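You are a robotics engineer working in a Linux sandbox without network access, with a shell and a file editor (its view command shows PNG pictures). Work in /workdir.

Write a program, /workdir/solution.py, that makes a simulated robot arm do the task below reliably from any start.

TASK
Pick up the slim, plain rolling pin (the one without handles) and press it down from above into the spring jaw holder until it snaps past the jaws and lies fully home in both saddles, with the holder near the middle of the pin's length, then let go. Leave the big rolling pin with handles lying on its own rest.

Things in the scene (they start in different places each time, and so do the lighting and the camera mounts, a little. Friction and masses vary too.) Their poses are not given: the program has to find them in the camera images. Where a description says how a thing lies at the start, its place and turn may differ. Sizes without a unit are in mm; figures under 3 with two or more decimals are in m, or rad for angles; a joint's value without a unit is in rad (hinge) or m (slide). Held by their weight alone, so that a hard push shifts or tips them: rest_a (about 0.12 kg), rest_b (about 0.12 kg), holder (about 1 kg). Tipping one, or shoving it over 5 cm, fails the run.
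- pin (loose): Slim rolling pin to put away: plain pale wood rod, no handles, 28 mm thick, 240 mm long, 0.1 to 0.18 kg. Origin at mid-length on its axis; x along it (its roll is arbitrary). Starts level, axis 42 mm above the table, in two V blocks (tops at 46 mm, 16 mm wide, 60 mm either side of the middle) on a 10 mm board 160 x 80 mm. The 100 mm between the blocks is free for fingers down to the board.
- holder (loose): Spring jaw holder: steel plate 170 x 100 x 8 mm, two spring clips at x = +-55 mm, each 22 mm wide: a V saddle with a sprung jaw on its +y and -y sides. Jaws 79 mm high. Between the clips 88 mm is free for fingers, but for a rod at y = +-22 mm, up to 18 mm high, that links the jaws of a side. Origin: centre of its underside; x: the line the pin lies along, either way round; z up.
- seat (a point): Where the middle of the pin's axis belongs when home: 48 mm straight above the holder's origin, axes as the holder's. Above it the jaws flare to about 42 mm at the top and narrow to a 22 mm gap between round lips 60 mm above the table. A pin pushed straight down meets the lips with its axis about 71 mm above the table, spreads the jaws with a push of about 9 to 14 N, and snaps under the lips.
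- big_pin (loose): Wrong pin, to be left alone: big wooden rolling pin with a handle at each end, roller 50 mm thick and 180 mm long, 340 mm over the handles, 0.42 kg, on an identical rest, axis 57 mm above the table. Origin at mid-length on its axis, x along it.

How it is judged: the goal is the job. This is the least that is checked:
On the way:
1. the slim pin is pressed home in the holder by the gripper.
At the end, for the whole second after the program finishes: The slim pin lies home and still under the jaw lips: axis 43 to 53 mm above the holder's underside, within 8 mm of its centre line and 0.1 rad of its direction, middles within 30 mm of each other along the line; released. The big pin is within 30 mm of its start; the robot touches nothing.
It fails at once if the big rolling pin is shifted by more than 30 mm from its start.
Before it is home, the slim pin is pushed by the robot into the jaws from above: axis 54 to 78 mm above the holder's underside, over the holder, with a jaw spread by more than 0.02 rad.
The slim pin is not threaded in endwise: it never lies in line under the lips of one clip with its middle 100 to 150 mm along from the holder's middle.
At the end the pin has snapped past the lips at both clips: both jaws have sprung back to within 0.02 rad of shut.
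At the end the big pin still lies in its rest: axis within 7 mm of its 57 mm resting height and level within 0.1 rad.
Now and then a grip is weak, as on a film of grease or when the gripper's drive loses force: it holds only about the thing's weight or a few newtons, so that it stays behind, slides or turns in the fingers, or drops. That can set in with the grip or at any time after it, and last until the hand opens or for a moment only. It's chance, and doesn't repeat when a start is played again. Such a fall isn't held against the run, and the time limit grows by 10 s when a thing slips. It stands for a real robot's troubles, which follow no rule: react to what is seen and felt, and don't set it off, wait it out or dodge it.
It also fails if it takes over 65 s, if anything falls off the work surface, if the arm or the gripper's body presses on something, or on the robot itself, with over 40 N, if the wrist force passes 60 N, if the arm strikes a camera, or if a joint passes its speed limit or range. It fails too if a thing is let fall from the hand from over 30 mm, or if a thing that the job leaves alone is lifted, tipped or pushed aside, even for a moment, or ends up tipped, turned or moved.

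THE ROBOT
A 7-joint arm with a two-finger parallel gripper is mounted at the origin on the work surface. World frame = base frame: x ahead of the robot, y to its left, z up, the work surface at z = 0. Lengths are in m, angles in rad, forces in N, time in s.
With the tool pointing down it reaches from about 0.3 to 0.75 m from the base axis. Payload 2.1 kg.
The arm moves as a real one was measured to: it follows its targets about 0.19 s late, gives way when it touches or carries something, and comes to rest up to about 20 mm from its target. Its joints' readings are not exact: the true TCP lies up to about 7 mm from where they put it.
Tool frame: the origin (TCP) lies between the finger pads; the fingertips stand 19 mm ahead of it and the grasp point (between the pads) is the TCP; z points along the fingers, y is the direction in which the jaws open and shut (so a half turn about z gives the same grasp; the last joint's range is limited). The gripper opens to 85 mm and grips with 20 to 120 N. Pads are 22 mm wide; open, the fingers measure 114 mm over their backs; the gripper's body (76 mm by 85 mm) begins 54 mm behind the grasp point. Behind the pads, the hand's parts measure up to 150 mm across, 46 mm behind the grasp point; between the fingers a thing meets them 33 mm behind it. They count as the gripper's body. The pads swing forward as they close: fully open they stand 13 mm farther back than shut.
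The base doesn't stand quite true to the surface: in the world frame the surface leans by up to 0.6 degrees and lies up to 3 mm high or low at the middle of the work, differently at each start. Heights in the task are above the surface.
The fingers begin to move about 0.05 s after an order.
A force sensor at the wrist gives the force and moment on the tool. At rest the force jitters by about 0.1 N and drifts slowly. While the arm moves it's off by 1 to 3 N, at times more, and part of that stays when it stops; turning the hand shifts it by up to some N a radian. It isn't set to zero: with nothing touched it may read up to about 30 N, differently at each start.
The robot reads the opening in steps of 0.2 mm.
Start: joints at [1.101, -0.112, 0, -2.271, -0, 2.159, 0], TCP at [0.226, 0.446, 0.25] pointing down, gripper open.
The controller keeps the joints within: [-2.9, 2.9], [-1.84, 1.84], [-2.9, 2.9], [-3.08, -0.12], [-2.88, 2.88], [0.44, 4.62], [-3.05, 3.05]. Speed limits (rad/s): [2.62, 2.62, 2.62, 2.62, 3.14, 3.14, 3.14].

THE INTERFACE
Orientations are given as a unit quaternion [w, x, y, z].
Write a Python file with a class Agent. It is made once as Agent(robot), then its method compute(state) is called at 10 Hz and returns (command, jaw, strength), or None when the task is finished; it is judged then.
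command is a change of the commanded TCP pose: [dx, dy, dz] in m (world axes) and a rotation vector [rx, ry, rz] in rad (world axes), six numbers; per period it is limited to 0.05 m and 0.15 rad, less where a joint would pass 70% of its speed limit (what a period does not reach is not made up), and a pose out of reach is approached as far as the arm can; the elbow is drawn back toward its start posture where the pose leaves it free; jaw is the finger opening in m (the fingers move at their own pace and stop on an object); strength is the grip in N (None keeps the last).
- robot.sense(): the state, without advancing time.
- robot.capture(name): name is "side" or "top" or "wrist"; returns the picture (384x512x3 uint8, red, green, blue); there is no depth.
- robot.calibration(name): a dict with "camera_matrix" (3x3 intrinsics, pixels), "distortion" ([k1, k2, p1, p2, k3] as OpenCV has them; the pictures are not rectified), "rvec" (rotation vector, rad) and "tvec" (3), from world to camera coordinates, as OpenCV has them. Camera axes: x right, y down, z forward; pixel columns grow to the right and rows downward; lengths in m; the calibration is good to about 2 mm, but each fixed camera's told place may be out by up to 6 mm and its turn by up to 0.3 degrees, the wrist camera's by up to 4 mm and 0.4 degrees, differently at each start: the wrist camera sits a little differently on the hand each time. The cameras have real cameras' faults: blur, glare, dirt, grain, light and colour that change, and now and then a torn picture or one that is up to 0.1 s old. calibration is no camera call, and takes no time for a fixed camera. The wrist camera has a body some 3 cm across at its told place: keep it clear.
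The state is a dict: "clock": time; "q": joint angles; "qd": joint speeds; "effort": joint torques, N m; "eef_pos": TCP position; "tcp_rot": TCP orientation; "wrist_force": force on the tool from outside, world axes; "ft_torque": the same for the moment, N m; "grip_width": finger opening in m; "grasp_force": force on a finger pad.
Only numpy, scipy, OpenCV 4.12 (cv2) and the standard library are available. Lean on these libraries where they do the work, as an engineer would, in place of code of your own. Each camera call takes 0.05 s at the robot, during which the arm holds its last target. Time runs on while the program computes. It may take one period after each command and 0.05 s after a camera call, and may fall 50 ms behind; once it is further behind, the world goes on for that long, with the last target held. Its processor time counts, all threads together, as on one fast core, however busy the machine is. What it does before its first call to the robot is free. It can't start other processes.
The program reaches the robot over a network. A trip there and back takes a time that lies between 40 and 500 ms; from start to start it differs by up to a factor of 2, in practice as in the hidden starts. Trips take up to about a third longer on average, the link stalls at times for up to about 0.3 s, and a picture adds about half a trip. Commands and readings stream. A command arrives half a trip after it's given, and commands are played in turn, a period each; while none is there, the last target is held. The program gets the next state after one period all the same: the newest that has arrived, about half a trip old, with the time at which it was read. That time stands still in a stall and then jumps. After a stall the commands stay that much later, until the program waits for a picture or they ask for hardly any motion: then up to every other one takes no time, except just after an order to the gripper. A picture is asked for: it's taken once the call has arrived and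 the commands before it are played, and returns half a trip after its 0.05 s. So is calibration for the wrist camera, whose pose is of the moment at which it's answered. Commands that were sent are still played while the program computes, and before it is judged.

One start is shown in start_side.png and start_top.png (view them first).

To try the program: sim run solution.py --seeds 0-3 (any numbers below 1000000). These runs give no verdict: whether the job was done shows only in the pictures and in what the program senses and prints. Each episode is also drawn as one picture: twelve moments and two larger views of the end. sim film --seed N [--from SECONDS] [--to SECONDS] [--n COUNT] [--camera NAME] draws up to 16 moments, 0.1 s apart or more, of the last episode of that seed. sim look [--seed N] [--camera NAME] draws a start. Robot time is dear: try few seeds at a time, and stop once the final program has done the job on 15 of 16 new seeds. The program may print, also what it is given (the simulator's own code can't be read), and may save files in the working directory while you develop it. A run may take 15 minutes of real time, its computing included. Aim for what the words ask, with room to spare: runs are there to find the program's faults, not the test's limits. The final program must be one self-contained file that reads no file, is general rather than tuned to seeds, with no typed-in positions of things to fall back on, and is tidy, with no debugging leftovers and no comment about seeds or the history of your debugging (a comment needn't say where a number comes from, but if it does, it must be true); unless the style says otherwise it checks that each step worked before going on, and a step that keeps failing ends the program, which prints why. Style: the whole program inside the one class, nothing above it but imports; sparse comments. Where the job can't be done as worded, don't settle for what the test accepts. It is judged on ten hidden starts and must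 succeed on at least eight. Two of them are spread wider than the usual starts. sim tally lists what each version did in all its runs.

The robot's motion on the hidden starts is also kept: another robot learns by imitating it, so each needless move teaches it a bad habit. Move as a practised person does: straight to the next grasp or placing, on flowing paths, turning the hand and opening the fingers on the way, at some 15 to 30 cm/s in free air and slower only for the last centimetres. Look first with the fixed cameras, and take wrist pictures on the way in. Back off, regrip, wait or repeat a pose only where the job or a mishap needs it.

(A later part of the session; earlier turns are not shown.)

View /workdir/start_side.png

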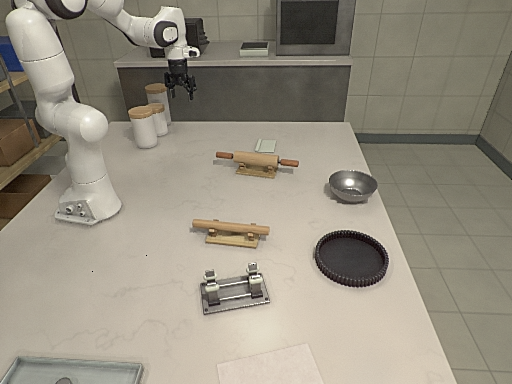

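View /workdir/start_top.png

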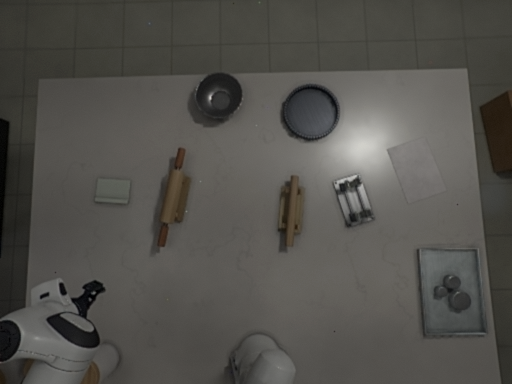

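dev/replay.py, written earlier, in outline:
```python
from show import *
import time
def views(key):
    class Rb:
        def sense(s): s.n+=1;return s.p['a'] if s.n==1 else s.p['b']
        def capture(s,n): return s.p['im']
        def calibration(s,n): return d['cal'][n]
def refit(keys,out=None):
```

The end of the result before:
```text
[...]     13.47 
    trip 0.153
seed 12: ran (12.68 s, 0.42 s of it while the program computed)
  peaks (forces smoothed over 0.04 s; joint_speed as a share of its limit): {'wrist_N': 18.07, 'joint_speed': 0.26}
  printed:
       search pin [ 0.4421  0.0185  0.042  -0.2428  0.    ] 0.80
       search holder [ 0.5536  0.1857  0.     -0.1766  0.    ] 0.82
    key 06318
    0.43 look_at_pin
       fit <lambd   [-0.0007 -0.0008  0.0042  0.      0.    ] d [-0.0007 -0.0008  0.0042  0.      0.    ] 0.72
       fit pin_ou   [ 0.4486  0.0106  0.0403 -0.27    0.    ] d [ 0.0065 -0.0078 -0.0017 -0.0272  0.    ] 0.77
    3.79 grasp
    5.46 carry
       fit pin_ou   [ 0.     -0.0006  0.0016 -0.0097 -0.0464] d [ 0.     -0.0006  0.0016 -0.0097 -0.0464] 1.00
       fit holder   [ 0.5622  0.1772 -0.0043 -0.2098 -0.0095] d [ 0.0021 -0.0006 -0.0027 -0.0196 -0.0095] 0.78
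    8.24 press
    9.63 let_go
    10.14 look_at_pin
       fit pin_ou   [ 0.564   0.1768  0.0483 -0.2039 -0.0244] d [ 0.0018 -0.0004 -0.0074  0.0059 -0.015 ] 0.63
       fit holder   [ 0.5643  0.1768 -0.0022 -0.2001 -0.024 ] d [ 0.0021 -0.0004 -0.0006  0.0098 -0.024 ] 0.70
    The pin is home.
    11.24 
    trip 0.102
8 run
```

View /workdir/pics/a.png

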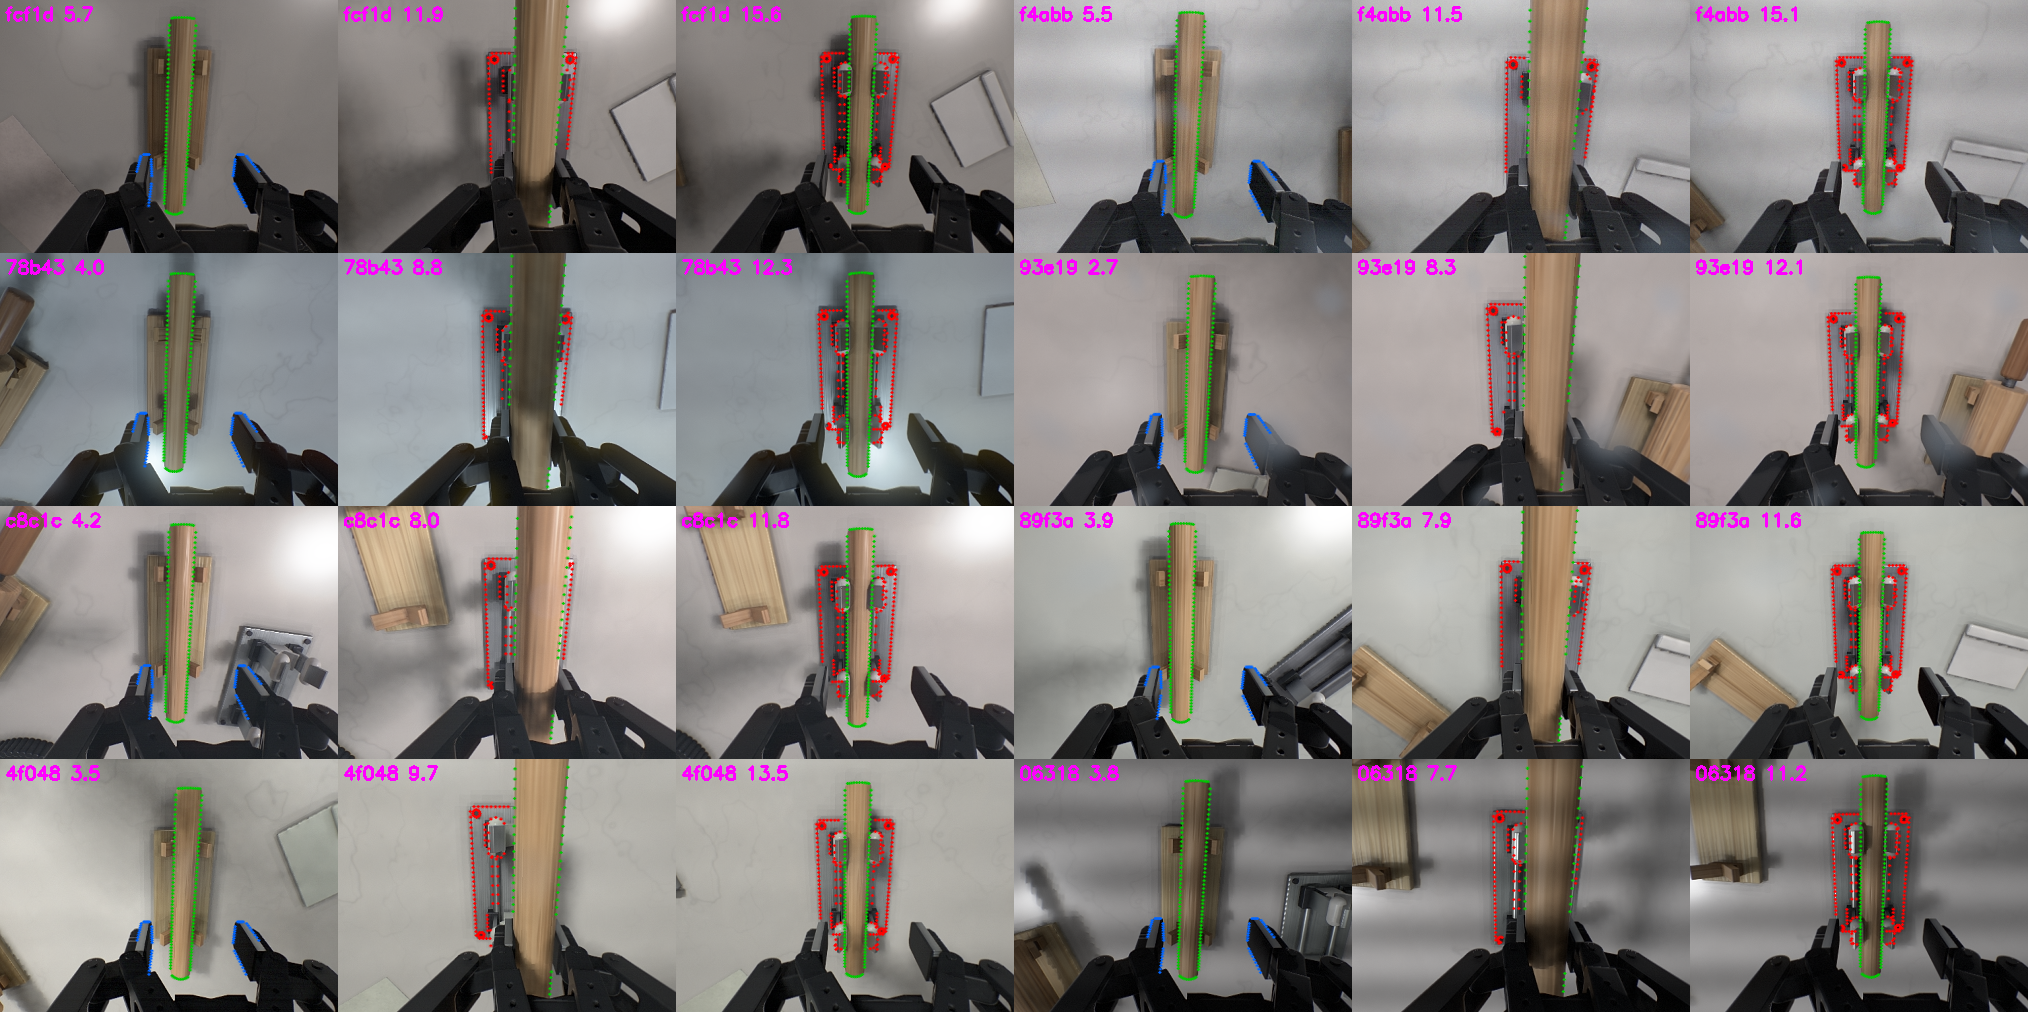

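```bash
cd /workdir/dev; python3 -c "
from replay import *
keys=[f[-9:-4] for f in sorted(glob.glob('../data/r_*'))]
for key in keys:
    d=load('../data/r_%s.pkl'%key);L=d['log'];g=[l['grasp_force'] for l in L if l['ph'] in('carry','press')]
    pr=[l for l in L if l['ph']=='press'];z=pr[0]['wrist_force'];F=np.array([l['wrist_force']-z for l in pr])
    W=list(views(key));p0,v0=W[0];pin=p0['fits'][-1]['pose'];S=[]
    sp=[.025,.025,.025,.15,.3]
    t=[A.fit(v0,A.pin_outline,pin+A.rng.uniform(-1,1,5)*[.015,.015,.02,.1,0],sp,3000,A.WOOD) for _ in range(6)]
    for p,v in W[1:]:
        for g0 in (pin,):
            u=A.project(v,g0[:3])
            if 20<u[0]<490 and 40<u[1]<300: S.append(A.fit(v,A.pin_outline,g0,sp,3000,A.WOOD)[1])
    S+=[A.fit(v0,A.pin_outline,pin+[0,s,0,0,0],sp,3000,A.WOOD)[1] for s in(-.045,.045,.1,-.1)]
    print(key,'gmin %.0f'%min(g),'Fxy',np.abs(F[:,:2]).max(0),'true dev',np.abs(np.array([x[0] for x in t])-pin).max(0)*1e3,'%.2f'%min(x[1] for x in t),'false',(np.array(S)*100).round())
out=[]
for key in ['78b43','06318','c8c1c']:
    p,v=list(views(key))[1];A.held=np.zeros(5);A.measure_held_pin(v);print(A.held*1e3)
    c=A.wrist;im=np.uint8(255*(cv2.undistort(p['im'],c['camera_matrix'],c['distortion'])/255)**.6);k=3
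    im=cv2.resize(im,None,fx=k,fy=k,interpolation=cv2.INTER_CUBIC)
    for a in A.trace(dict(v,**A.mount),A.pin_outline,A.held)[1]: cv2.circle(im,tuple(np.int32(((a+.5)*k-.5)*8)),12,(255,0,0),-1,cv2.LINE_AA,3)
    out.append(im[:,220*k:400*k])
save('../pics/b.png',np.hstack(out))
"
```

View /workdir/pics/b.png

```text
06318 gmin 54 Fxy [1.9 2.2] true dev [ 1.1  0.6  4.8  4.5 56.9] 0.82 false [39. 68. 49. 37.  7.]
4f048 gmin 79 Fxy [1.9 1.3] true dev [ 7.1  1.6  4.8  2.9 27.4] 0.89 false [54. 61.  8. 14.]
78b43 gmin 79 Fxy [1.9 1.6] true dev [ 0.5  0.1  1.9  1.7 23.2] 0.84 false [46. 49.  8. 28.]
89f3a gmin 79 Fxy [1.2 1.9] true dev [ 0.2  0.2  1.1  0.4 14.9] 0.98 false [59. 82. 50. 25. 33.]
93e19 gmin 79 Fxy [1.5 0.7] true dev [ 1.4  0.1  4.6  5.9 61.4] 0.89 false [58. 68. 22. 27.]
9e921 gmin 79 Fxy [3.4 2.1] true dev [ 0.5  0.1  1.8  3.5 39.5] 0.79 false [47. 63. 42. 29.  0.]
afbbd gmin 79 Fxy [2.6 1.5] true dev [ 39.5  24.3  39.5  13.2 260.6] 0.50 false [65. 71.  0. 33.]
ba9e5 gmin 23 Fxy [1.6 1. ] true dev [ 0.5  0.3  2.1  2.6 26.7] 0.98 false [72. 56.  3. 16.]
c8c1c gmin 79 Fxy [1.1 1.5] true dev [0.1 0.  0.4 0.3 4.4] 0.80 false [59. 64. 86. 44. 38. 27.]
f4abb gmin 79 Fxy [1.4 2.1] true dev [13.7  1.5  5.8  4.5 76.3] 0.80 false [57. 50.  4.  0.]
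f5006 gmin 79 Fxy [1.5 0.7] true dev [ 0.6  0.3  2.6  1.6 32.8] 0.88 false [67. 68. 48. 16.]
fb7a1 gmin 79 Fxy [2.  1.1] true dev [ 1.   0.2  6.9  1.1 69.6] 0.77 false [73. 71.  1.  4.]
fcf1d gmin 11 Fxy [1.5 1.3] true dev [ 0.4  0.2  1.6  1.2 21. ] 0.94 false [86. 54.  4. 34.]
[  0.   -0.8   2.9 -11.8 -58.5]
[  0.   -0.5   1.5  -9.4 -44.7]
[ 0.   0.1  0.2 -3.5 27.7]
```

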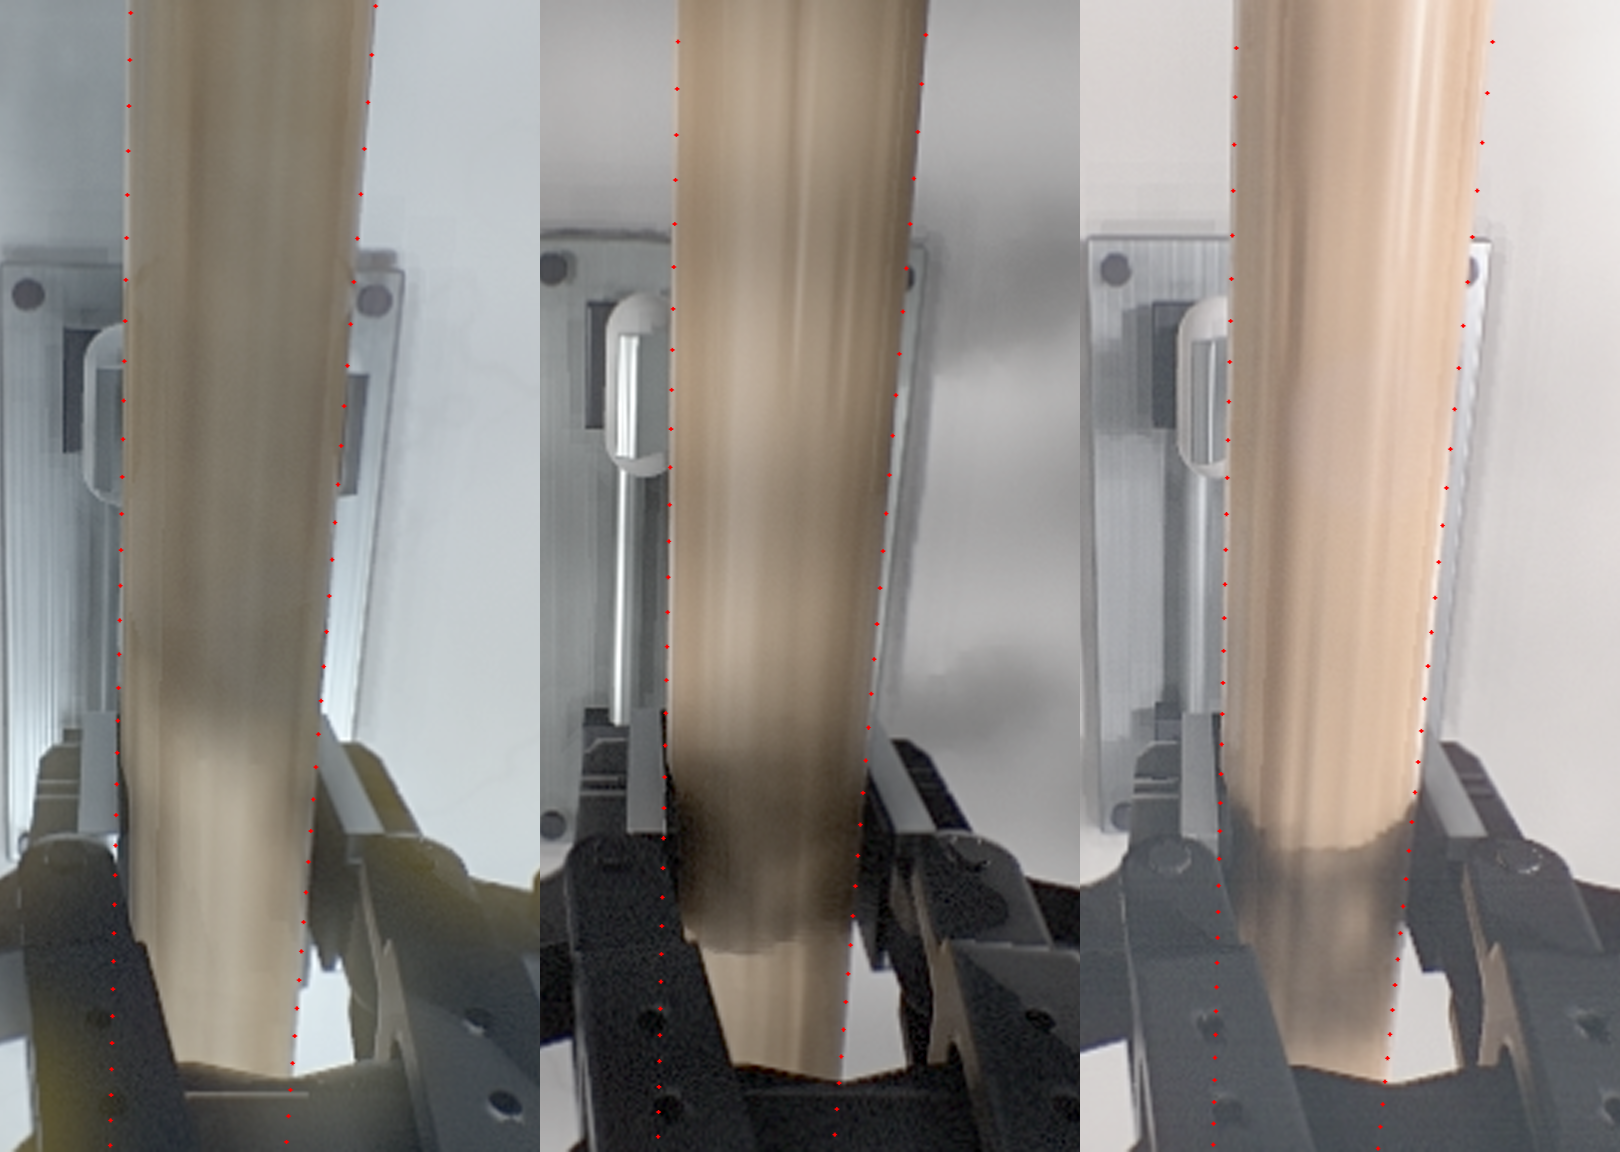

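```bash
cd /workdir/dev; python3 show.py log fcf1d 7 14.5 | awk 'NR%3==0' | cut -c1-220;  python3 show.py log 06318 5.3 10.5 | cut -c1-220; python3 -c "
from replay import *
keys=[f[-9:-4] for f in sorted(glob.glob('../data/r_*'))]
def ends(v,pin):
    pts=np.stack(np.meshgrid([-.112,-.104,-.096,.096,.104,.112],[-.008,0,.008],[0],indexing='ij'),-1).reshape(2,9,3)
    px=A.project(v,A.place(pts,pin));w=A.sample(v['warmth'],px).mean(1)-np.median(v['warmth'][v['clear']>0]);c=A.sample(v['clear'],px).mean(1)
    return np.where(c>.9,w,1).min()
for key in keys:
    W=list(views(key));p0,v0=W[0];pin=p0['fits'][-1]['pose'];S=[]
    sp=[.025,.025,.025,.15,.3]
    t=[A.fit(v0,A.pin_outline,pin+A.rng.uniform(-1,1,5)*[.015,.015,.02,.1,0],sp,12000,A.WOOD) for _ in range(6)]
    for p,v in W[1:]:
        u=A.project(v,pin[:3])
        if 20<u[0]<490 and 40<u[1]<300: r=A.fit(v,A.pin_outline,pin,sp,12000,A.WOOD);S.append((r[1],ends(v,r[0])))
    for s in(-.045,.045): r=A.fit(v0,A.pin_outline,pin+[0,s,0,0,0],sp,12000,A.WOOD);S.append((r[1],ends(v0,r[0])))
    print(key,'true dev',np.abs(np.array([x[0] for x in t])-pin).max(0)*1e3,'%.2f ends %.2f %.2f'%(min(x[1] for x in t),ends(v0,pin),ends(W[2][1],W[2][0]['fits'][0]['pose'])),'false',(np.array(S)*100).round().tolist())
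"
```

```text
7.22 grasp  [ 556.1 -327.3   36.8] ref [ 555.7 -327.6   38.7] e [-0.4 -0.3  1.9  0.8  4.3 -1.2] F [ 1.6 -1.  -0.3] ld 0.0 w 47.6 g 0 cpu 0.002
7.53 carry  [ 556.6 -327.4   37.2] ref [ 555.7 -327.6   44.8] e [-0.9 -0.2  1.5 -0.5  2.4 -0.4] F [ 1.2 -0.5  0.5] ld 1.4 w 26.1 g 79 cpu 0.002
7.83 carry  [ 557.2 -328.    42.3] ref [ 555.7 -327.5   91.2] e [-1.5  0.4  0.1  0.3  2.8  0. ] F [ 1.6 -0.8 -3. ] ld 1.4 w 27.5 g 15 cpu 0.001
8.12 carry  [ 556.7 -328.8   88.5] ref [ 555.  -320.4  138.4] e [-1.1  1.4 -0.   2.5 -1.2  1. ] F [ 2.2 -0.9 -2.1] ld 1.4 w 25.9 g 79 cpu 0.000
8.43 carry  [ 554.3 -318.6  141.5] ref [ 552.5 -293.5  145. ] e [ 0.5 -0.2  0.1 -6.4 -5.5  1.3] F [ 2.1 -1.3 -1. ] ld 1.4 w 25.9 g 79 cpu 0.000
8.72 carry  [ 551.4 -292.   147.4] ref [ 547.8 -241.6  145. ] e [  1.    0.1  -2.4 -13.3  -8.1   1.6] F [ 2.6 -1.4 -1.5] ld 1.4 w 25.9 g 79 cpu 0.000
9.03 carry  [ 548.7 -241.4  144.5] ref [ 540.8 -165.9  145. ] e [-0.9 -0.1  0.5 -9.9 -6.2  1.6] F [ 1.3 -1.  -1.2] ld 1.4 w 25.9 g 79 cpu 0.000
9.32 carry  [ 541.8 -163.7  146.4] ref [532.3 -73.  145. ] e [-1.2 -0.1 -1.4 -7.6 -6.6  0.7] F [ 2.6 -0.1 -0.6] ld 1.4 w 25.9 g 79 cpu 0.000
9.62 carry  [531.5 -70.4 148. ] ref [523.   27.6 145. ] e [ 0.6  0.1 -3.  -3.1 -5.9 -0.4] F [ 2.2 -0.7 -1.1] ld 1.4 w 25.9 g 79 cpu 0.000
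9.93 carry  [520.3  28.7 148.9] ref [514.1 125.3 145. ] e [ 2.6  0.3 -3.9  3.3 -3.5 -1.9] F [ 1.9  0.2 -1. ] ld 1.4 w 25.9 g 79 cpu 0.002
10.22 carry  [506.9 122.3 149.7] ref [506.3 209.6 145. ] e [ 7.4  0.7 -4.7  9.1  2.9 -2.7] F [ 1.9 -0.4 -2. ] ld 1.4 w 25.9 g 79 cpu 0.001
10.53 carry  [502.7 204.  149.9] ref [500.5 272.5 145. ] e [ 4.1  0.4 -4.9  2.5 17.4 -2.8] F [ 1.  -0.5 -0.8] ld 1.4 w 25.9 g 79 cpu 0.001
10.82 carry  [499.8 268.  146.4] ref [497.1 310.3 145. ] e [ 1.1  0.1 -1.4  1.5  0.5 -2. ] F [ 2.1  0.4 -1.4] ld 1.4 w 25.9 g 79 cpu 0.000
11.12 carry  [496.4 307.4 145.9] ref [495.7 325.  141.9] e [ 0.9  0.1 -0.9  2.8 -5.2 -0.8] F [ 1.9 -0.2 -1.8] ld 1.4 w 25.9 g 79 cpu 0.001
11.43 carry  [495.2 322.2 142.6] ref [495.6 326.5 129.3] e [ 0.7  0.9  0.7  2.9 -5.3  1.7] F [ 1.6 -0.1 -0.9] ld 1.4 w 25.9 g 79 cpu 0.001
12.07 carry  [497.2 325.6 120.8] ref [497.1 329.2 118.3] e [-1.4  1.2 -0.8 -0.1 -1.5  0.7] F [ 1.8 -0.6 -1.5] ld 1.4 w 25.9 g 79 cpu 0.000
12.37 carry  [498.4 327.3 120.1] ref [500.3 334.9 106.5] e [-1.8  1.  -1.2 -1.7  3.1 -1.9] F [ 1.7 -0.9 -0.9] ld 1.4 w 25.9 g 79 cpu 0.000
12.67 press  [498.1 332.3 107.7] ref [500.3 334.9  92.9] e [ 2.1  2.4  0.3  2.5 -2.8  0.7] F [ 1.6 -1.2 -1.5] ld 1.4 w 25.9 g 79 cpu 0.001
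12.97 press  [499.2 333.3  93.5] ref [500.3 334.9  73.6] e [ 1.2  1.7 -0.   0.1 -2.   1.2] F [ 1.6 -0.9 -1.3] ld 1.4 w 25.9 g 79 cpu 0.000
13.27 press  [500.4 333.5  75.6] ref [500.3 334.9  54.6] e [0. 0. 0. 0. 0. 0.] F [ 1.  -0.8  2. ] ld -1.6 w 25.9 g 79 cpu 0.000
13.57 press  [501.9 334.   65.9] ref [500.3 334.9  49.6] e [0. 0. 0. 0. 0. 0.] F [ 1.1 -1.1  3.8] ld -6.1 w 25.9 g 79 cpu 0.003
13.87 press  [501.2 333.8  52.1] ref [500.3 334.9  49.6] e [0. 0. 0. 0. 0. 0.] F [ 1.4 -1.3  7.2] ld -10.6 w 25.9 g 80 cpu 0.002
14.17 let_go [501.1 333.7  51.9] ref [501.1 333.8  52. ] e [0. 0. 0. 0. 0. 0.] F [ 0.7 -2.  12.9] ld -0.0 w 25.9 g 80 cpu 0.000
14.47 look_a [501.4 333.4  52.2] ref [501.1 333.8  52.9] e [-0.3  0.3 -0.2  0.4  1.8  2.4] F [ 1.8 -0.7 -0.2] ld -0.0 w 40.4 g 0 cpu 0.012
5.36 grasp  [450.6  10.2  40.8] ref [448.6  10.6  42.3] e [-2.   0.4  1.5  0.8  5.2  0.2] F [-0.  1.  0.] ld 0.0 w 41.3 g 0 cpu 0.000
5.46 carry  [450.6  10.5  40.8] ref [448.6  10.6  43.2] e [-2.   0.2  1.5  0.   4.9 -0.1] F [-3.6 -0.5 11.7] ld 1.4 w 26.7 g 54 cpu 0.002
5.56 carry  [450.1  10.7  41.4] ref [448.6  10.6  48.5] e [-1.4 -0.1  0.9 -1.5  2.5  0.3] F [-0.1  0.7 -1. ] ld 1.4 w 26.1 g 79 cpu 0.000
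5.67 carry  [449.3  10.9  41.5] ref [448.6  10.6  59.5] e [-0.7 -0.3  1.1 -2.5 -0.3 -0.1] F [-0.   0.7 -1.8] ld 1.4 w 26.1 g 79 cpu 0.000
5.77 carry  [449.9  11.1  43.9] ref [448.6  10.6  75.7] e [-1.3 -0.5  0.2 -3.1  1.1 -0.3] F [-0.3  1.1 -2.1] ld 1.4 w 26.1 g 79 cpu 0.000
5.86 carry  [450.8  11.2  50.3] ref [449.   11.2  94.8] e [-2.2 -0.5  0.1 -3.5  2.7  0. ] F [ 0.2  0.4 -1.9] ld 1.4 w 26.1 g 79 cpu 0.000
5.97 carry  [451.4  11.2  64.1] ref [451.1  14.3 113.6] e [-2.8 -0.6  0.  -4.2  2.6  0.7] F [ 0.6  1.  -1.9] ld 1.4 w 26.1 g 79 cpu 0.000
6.06 carry  [451.3  11.9  80.5] ref [455.9  21.5 129.3] e [-2.5 -1.   0.  -6.   2.   1.1] F [ 0.3  0.6 -1.1] ld 1.4 w 26.1 g 79 cpu 0.000
6.17 carry  [450.9  14.5 103.2] ref [463.7  33.2 139.7] e [-0.9 -1.8  0.2 -9.7  3.8  0.9] F [-0.9  0.4 -0.6] ld 1.4 w 26.1 g 79 cpu 0.001
6.26 carry  [452.3  19.7 122.6] ref [474.2  49.  144.4] e [  1.4  -1.5   0.2 -12.9   7.1   0.5] F [-1.3  0.6 -0.3] ld 1.4 w 26.1 g 79 cpu 0.000
6.37 carry  [457.5  29.5 141.8] ref [486.9  68.1 145. ] e [  4.5   1.1  -3.1 -13.8  11.9   0.5] F [-0.4 -0.3 -0.4] ld 1.4 w 26.1 g 79 cpu 0.000
6.46 carry  [464.7  40.1 151.9] ref [500.9  89.1 145. ] e [  4.9   2.   -9.2 -11.   14.2  -0.4] F [-0.1 -0.1 -0.6] ld 1.4 w 26.1 g 79 cpu 0.001
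6.57 carry  [476.   55.9 157.1] ref [515.2 110.5 145. ] e [  2.8  -0.  -12.9  -7.   14.5  -2.3] F [-1.6  0.  -0.8] ld 1.4 w 26.1 g 79 cpu 0.002
6.67 carry  [489.6  74.1 157. ] ref [528.6 130.7 145. ] e [  1.1  -0.5 -12.1  -4.3  13.2  -2.5] F [-0.5 -0.3 -0.4] ld 1.4 w 26.1 g 79 cpu 0.000
6.77 carry  [504.7  94.6 154.4] ref [540.3 148.2 145. ] e [-0.   0.1 -9.4 -2.5  9.4 -1.7] F [0.1 0.7 0. ] ld 1.4 w 26.1 g 79 cpu 0.001
6.86 carry  [518.3 114.1 151.3] ref [549.5 161.9 144.4] e [-0.5  0.3 -6.3 -1.8  4.3 -0.8] F [ 0.5  1.1 -0.3] ld 1.4 w 26.1 g 79 cpu 0.000
6.97 carry  [532.7 135.7 147.7] ref [555.7 171.2 142.5] e [-0.5  0.3 -2.7 -2.1 -1.8  0.4] F [ 1.6  2.6 -0.7] ld 1.4 w 26.1 g 79 cpu 0.000
7.07 carry  [543.3 152.4 144.8] ref [559.  176.2 139.2] e [-0.1  0.1 -0.1 -2.5 -7.2  1.1] F [ 1.2  1.8 -1.3] ld 1.4 w 26.1 g 79 cpu 0.000
7.16 carry  [550.6 163.9 142.2] ref [560.  177.8 134.9] e [  0.2  -0.    1.5  -2.7 -10.6   1.5] F [-0.8  1.3 -1.3] ld 1.4 w 26.1 g 79 cpu 0.000
7.26 carry  [556.6 171.9 139.1] ref [560.1 177.8 130.3] e [ 0.   0.7  2.3 -1.7 -8.6  1.6] F [-0.3  1.3 -0.7] ld 1.4 w 26.1 g 79 cpu 0.000
7.37 carry  [558.9 175.3 135. ] ref [560.1 177.8 120.7] e [  0.7   1.7   1.9   2.2 -10.5   1.4] F [ 0.1  0.9 -0.9] ld 1.4 w 26.1 g 79 cpu 0.000
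7.46 carry  [559.4 175.8 131.7] ref [560.2 177.8 119.7] e [-1.7  1.2 -0.2  0.5  0.7  1. ] F [-0.3  0.8 -0.7] ld 1.4 w 26.1 g 79 cpu 0.143
7.84 carry  [560.6 176.2 122.8] ref [560.8 177.8 117.7] e [-0.5  1.6 -2.6  0.2  3.5  0.7] F [-0.3  0.6 -1.2] ld 1.4 w 26.1 g 79 cpu 0.002
7.93 carry  [560.5 176.2 122.6] ref [561.6 177.8 113.7] e [-0.4  1.6 -2.4  0.2  3.1  0.8] F [-0.1  0.7 -0.9] ld 1.4 w 26.1 g 79 cpu 0.000
8.04 carry  [560.3 176.1 121.8] ref [562.1 177.8 108.1] e [-0.2  1.7 -1.7  0.3  0.6  1.2] F [-0.3  0.8 -0.5] ld 1.4 w 26.1 g 79 cpu 0.000
8.13 carry  [559.5 176.3 119.1] ref [562.3 177.8 101.9] e [ 1.   1.6 -0.2  1.9  0.5  2. ] F [-0.7  0.8 -0.9] ld 1.4 w 26.1 g 79 cpu 0.000
8.24 press  [558.9 176.7 114. ] ref [562.3 177.8  96.1] e [2.4 1.1 0.2 4.4 0.2 3.4] F [-0.1  1.4 -1.1] ld 1.4 w 26.1 g 79 cpu 0.008
8.33 press  [560.8 177.2 108.3] ref [562.3 177.8  90.6] e [1.1 0.6 0.2 3.5 4.6 2.4] F [-0.   0.4 -1.3] ld 1.4 w 26.1 g 79 cpu 0.000
8.44 press  [561.4 176.7 100.8] ref [562.3 177.8  85.4] e [ 0.9  1.1 -0.   5.   0.3  1.5] F [-0.  1. -1.] ld 1.4 w 26.1 g 79 cpu 0.002
8.54 press  [561.7 176.8  94.6] ref [562.3 177.8  80. ] e [ 0.6  1.  -0.   4.9 -1.2  0.6] F [-0.   0.9 -1.4] ld 1.4 w 26.1 g 79 cpu 0.000
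8.64 press  [562.1 177.3  89.1] ref [562.3 177.8  73.4] e [ 0.1  0.5 -0.   3.6 -0.3 -0.3] F [ 0.   1.1 -0.8] ld 1.4 w 26.1 g 79 cpu 0.002
8.73 press  [562.5 177.6  84.3] ref [562.3 177.8  66. ] e [-0.2  0.2 -0.   2.5  0.3 -0.7] F [-0.2  1.3 -0.7] ld 1.4 w 26.1 g 79 cpu 0.002
8.83 press  [562.6 177.9  78.7] ref [562.3 177.8  58.7] e [-0.4 -0.1 -0.   1.7  0.5 -0.9] F [-0.1  0.9 -0.7] ld 1.4 w 26.1 g 79 cpu 0.000
8.94 press  [563.1 177.6  72.2] ref [562.3 177.8  52.1] e [0. 0. 0. 0. 0. 0.] F [-2.   0.4  4.5] ld -0.1 w 26.1 g 79 cpu 0.000
9.03 press  [564.5 178.1  69. ] ref [562.3 177.8  47. ] e [0. 0. 0. 0. 0. 0.] F [-1.8  0.3  5.6] ld -1.6 w 26.1 g 79 cpu 0.001
9.14 press  [565.5 178.2  66.2] ref [562.3 177.8  43.7] e [0. 0. 0. 0. 0. 0.] F [-0.8 -0.3  5.4] ld -3.1 w 26.1 g 79 cpu 0.002
9.23 press  [565.9 178.1  62.1] ref [562.3 177.8  42.3] e [0. 0. 0. 0. 0. 0.] F [-0.  -0.8  3.6] ld -4.6 w 26.1 g 79 cpu 0.000
9.33 press  [565.  177.6  54.3] ref [562.3 177.8  42. ] e [0. 0. 0. 0. 0. 0.] F [0.3 0.2 1. ] ld -6.1 w 26.1 g 79 cpu 0.000
9.43 press  [564.5 177.5  47.3] ref [562.3 177.8  42. ] e [0. 0. 0. 0. 0. 0.] F [-0.9  0.5  9. ] ld -7.6 w 26.1 g 79 cpu 0.000
9.54 press  [565.3 177.6  47.6] ref [562.3 177.8  42. ] e [0. 0. 0. 0. 0. 0.] F [-1.2 -0.5  8.3] ld -9.1 w 26.1 g 80 cpu 0.001
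9.63 let_go [565.2 177.6  47.5] ref [563.7 177.7  44.8] e [0. 0. 0. 0. 0. 0.] F [-1.1 -0.6  9.2] ld -4.5 w 26.1 g 80 cpu 0.007
9.74 let_go [565.2 177.6  47.4] ref [565.2 177.6  47.5] e [0. 0. 0. 0. 0. 0.] F [-1.1 -0.4 10.6] ld -0.0 w 26.1 g 80 cpu 0.000
9.84 let_go [565.2 177.6  47.3] ref [565.2 177.6  47.5] e [0. 0. 0. 0. 0. 0.] F [-1.  -0.6 11.3] ld -0.0 w 26.1 g 80 cpu 0.002
9.93 let_go [565.4 177.7  47.8] ref [565.2 177.6  47.5] e [0. 0. 0. 0. 0. 0.] F [-1.5 -1.1  5.5] ld -0.0 w 26.1 g 79 cpu 0.002
10.03 let_go [564.8 177.5  47.8] ref [565.2 177.6  47.5] e [0. 0. 0. 0. 0. 0.] F [-0.1  0.6  0.1] ld -0.0 w 32.0 g 0 cpu 0.000
10.14 look_a [564.5 177.4  47.7] ref [565.2 177.6  48.3] e [ 0.8  0.3 -0.2  0.3  5.5  1.8] F [ 0.2  0.8 -0.1] ld -0.0 w 48.0 g 0 cpu 0.004
10.23 look_a [564.5 177.4  47.8] ref [565.1 177.6  53.2] e [ 0.8  0.3 -0.3  0.2  5.5  1.7] F [-0.   0.8 -0.3] ld -0.0 w 61.0 g 0 cpu 0.000
10.33 look_a [564.5 177.4  47.8] ref [564.8 177.6  63.9] e [0.8 0.3 0.1 0.2 5.4 1.8] F [ 0.1  0.8 -0.4] ld -0.0 w 62.0 g 0 cpu 0.001
10.44 look_a [565.4 177.6  48.9] ref [564.4 177.5  80. ] e [-0.2  0.   0.3 -0.5  7.   1.7] F [ 0.   0.9 -0.7] ld -0.0 w 62.0 g 0 cpu 0.002
06318 true dev [ 1.   0.6  4.7  4.4 56.9] 0.83 ends 0.34 0.34 false [[49.0, 0.0], [74.0, 30.0], [62.0, 12.0]]
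4f048 true dev [ 0.3  0.4  2.3  2.9 27.4] 0.96 ends 0.38 0.39 false [[54.0, 8.0], [59.0, 2.0]]
78b43 true dev [ 0.5  0.1  1.8  1.6 23.1] 0.84 ends 0.25 0.27 false [[45.0, -3.0], [44.0, 10.0]]
89f3a true dev [ 0.2  0.2  1.1  0.3 15.5] 0.99 ends 0.42 0.42 false [[62.0, 0.0], [74.0, 7.0], [54.0, 42.0]]
93e19 true dev [ 1.4  0.1  4.9  6.  63.2] 0.91 ends 0.33 0.33 false [[56.0, 4.0], [65.0, 4.0]]
9e921 true dev [ 0.1  0.1  0.4  0.6 22.6] 0.82 ends 0.31 0.33 false [[49.0, 33.0], [66.0, 6.0], [38.0, 4.0]]
afbbd true dev [ 0.6  0.1  2.6  1.7 31.5] 0.81 ends 0.29 0.32 false [[72.0, -5.0], [56.0, 5.0]]
ba9e5 true dev [ 0.4  0.3  2.1  2.8 26.3] 0.97 ends 0.39 0.40 false [[68.0, 6.0], [52.0, 4.0]]
c8c1c true dev [0.1 0.  0.3 0.4 3.1] 0.80 ends 0.31 0.32 false [[66.0, -1.0], [65.0, -1.0], [68.0, 2.0], [45.0, 33.0]]
f4abb true dev [ 0.3  0.   1.2  1.2 16.2] 0.88 ends 0.35 0.34 false [[62.0, 2.0], [49.0, 6.0]]
f5006 true dev [ 0.7  0.3  2.6  1.8 33. ] 0.88 ends 0.32 0.31 false [[79.0, 13.0], [54.0, 7.0]]
fb7a1 true dev [ 0.5  0.1  2.2  1.1 26.6] 0.78 ends 0.35 0.35 false [[62.0, -1.0], [72.0, 6.0]]
fcf1d true dev [ 0.4  0.2  1.6  1.3 20.8] 0.94 ends 0.34 0.35 false [[86.0, 34.0], [52.0, 38.0]]
```

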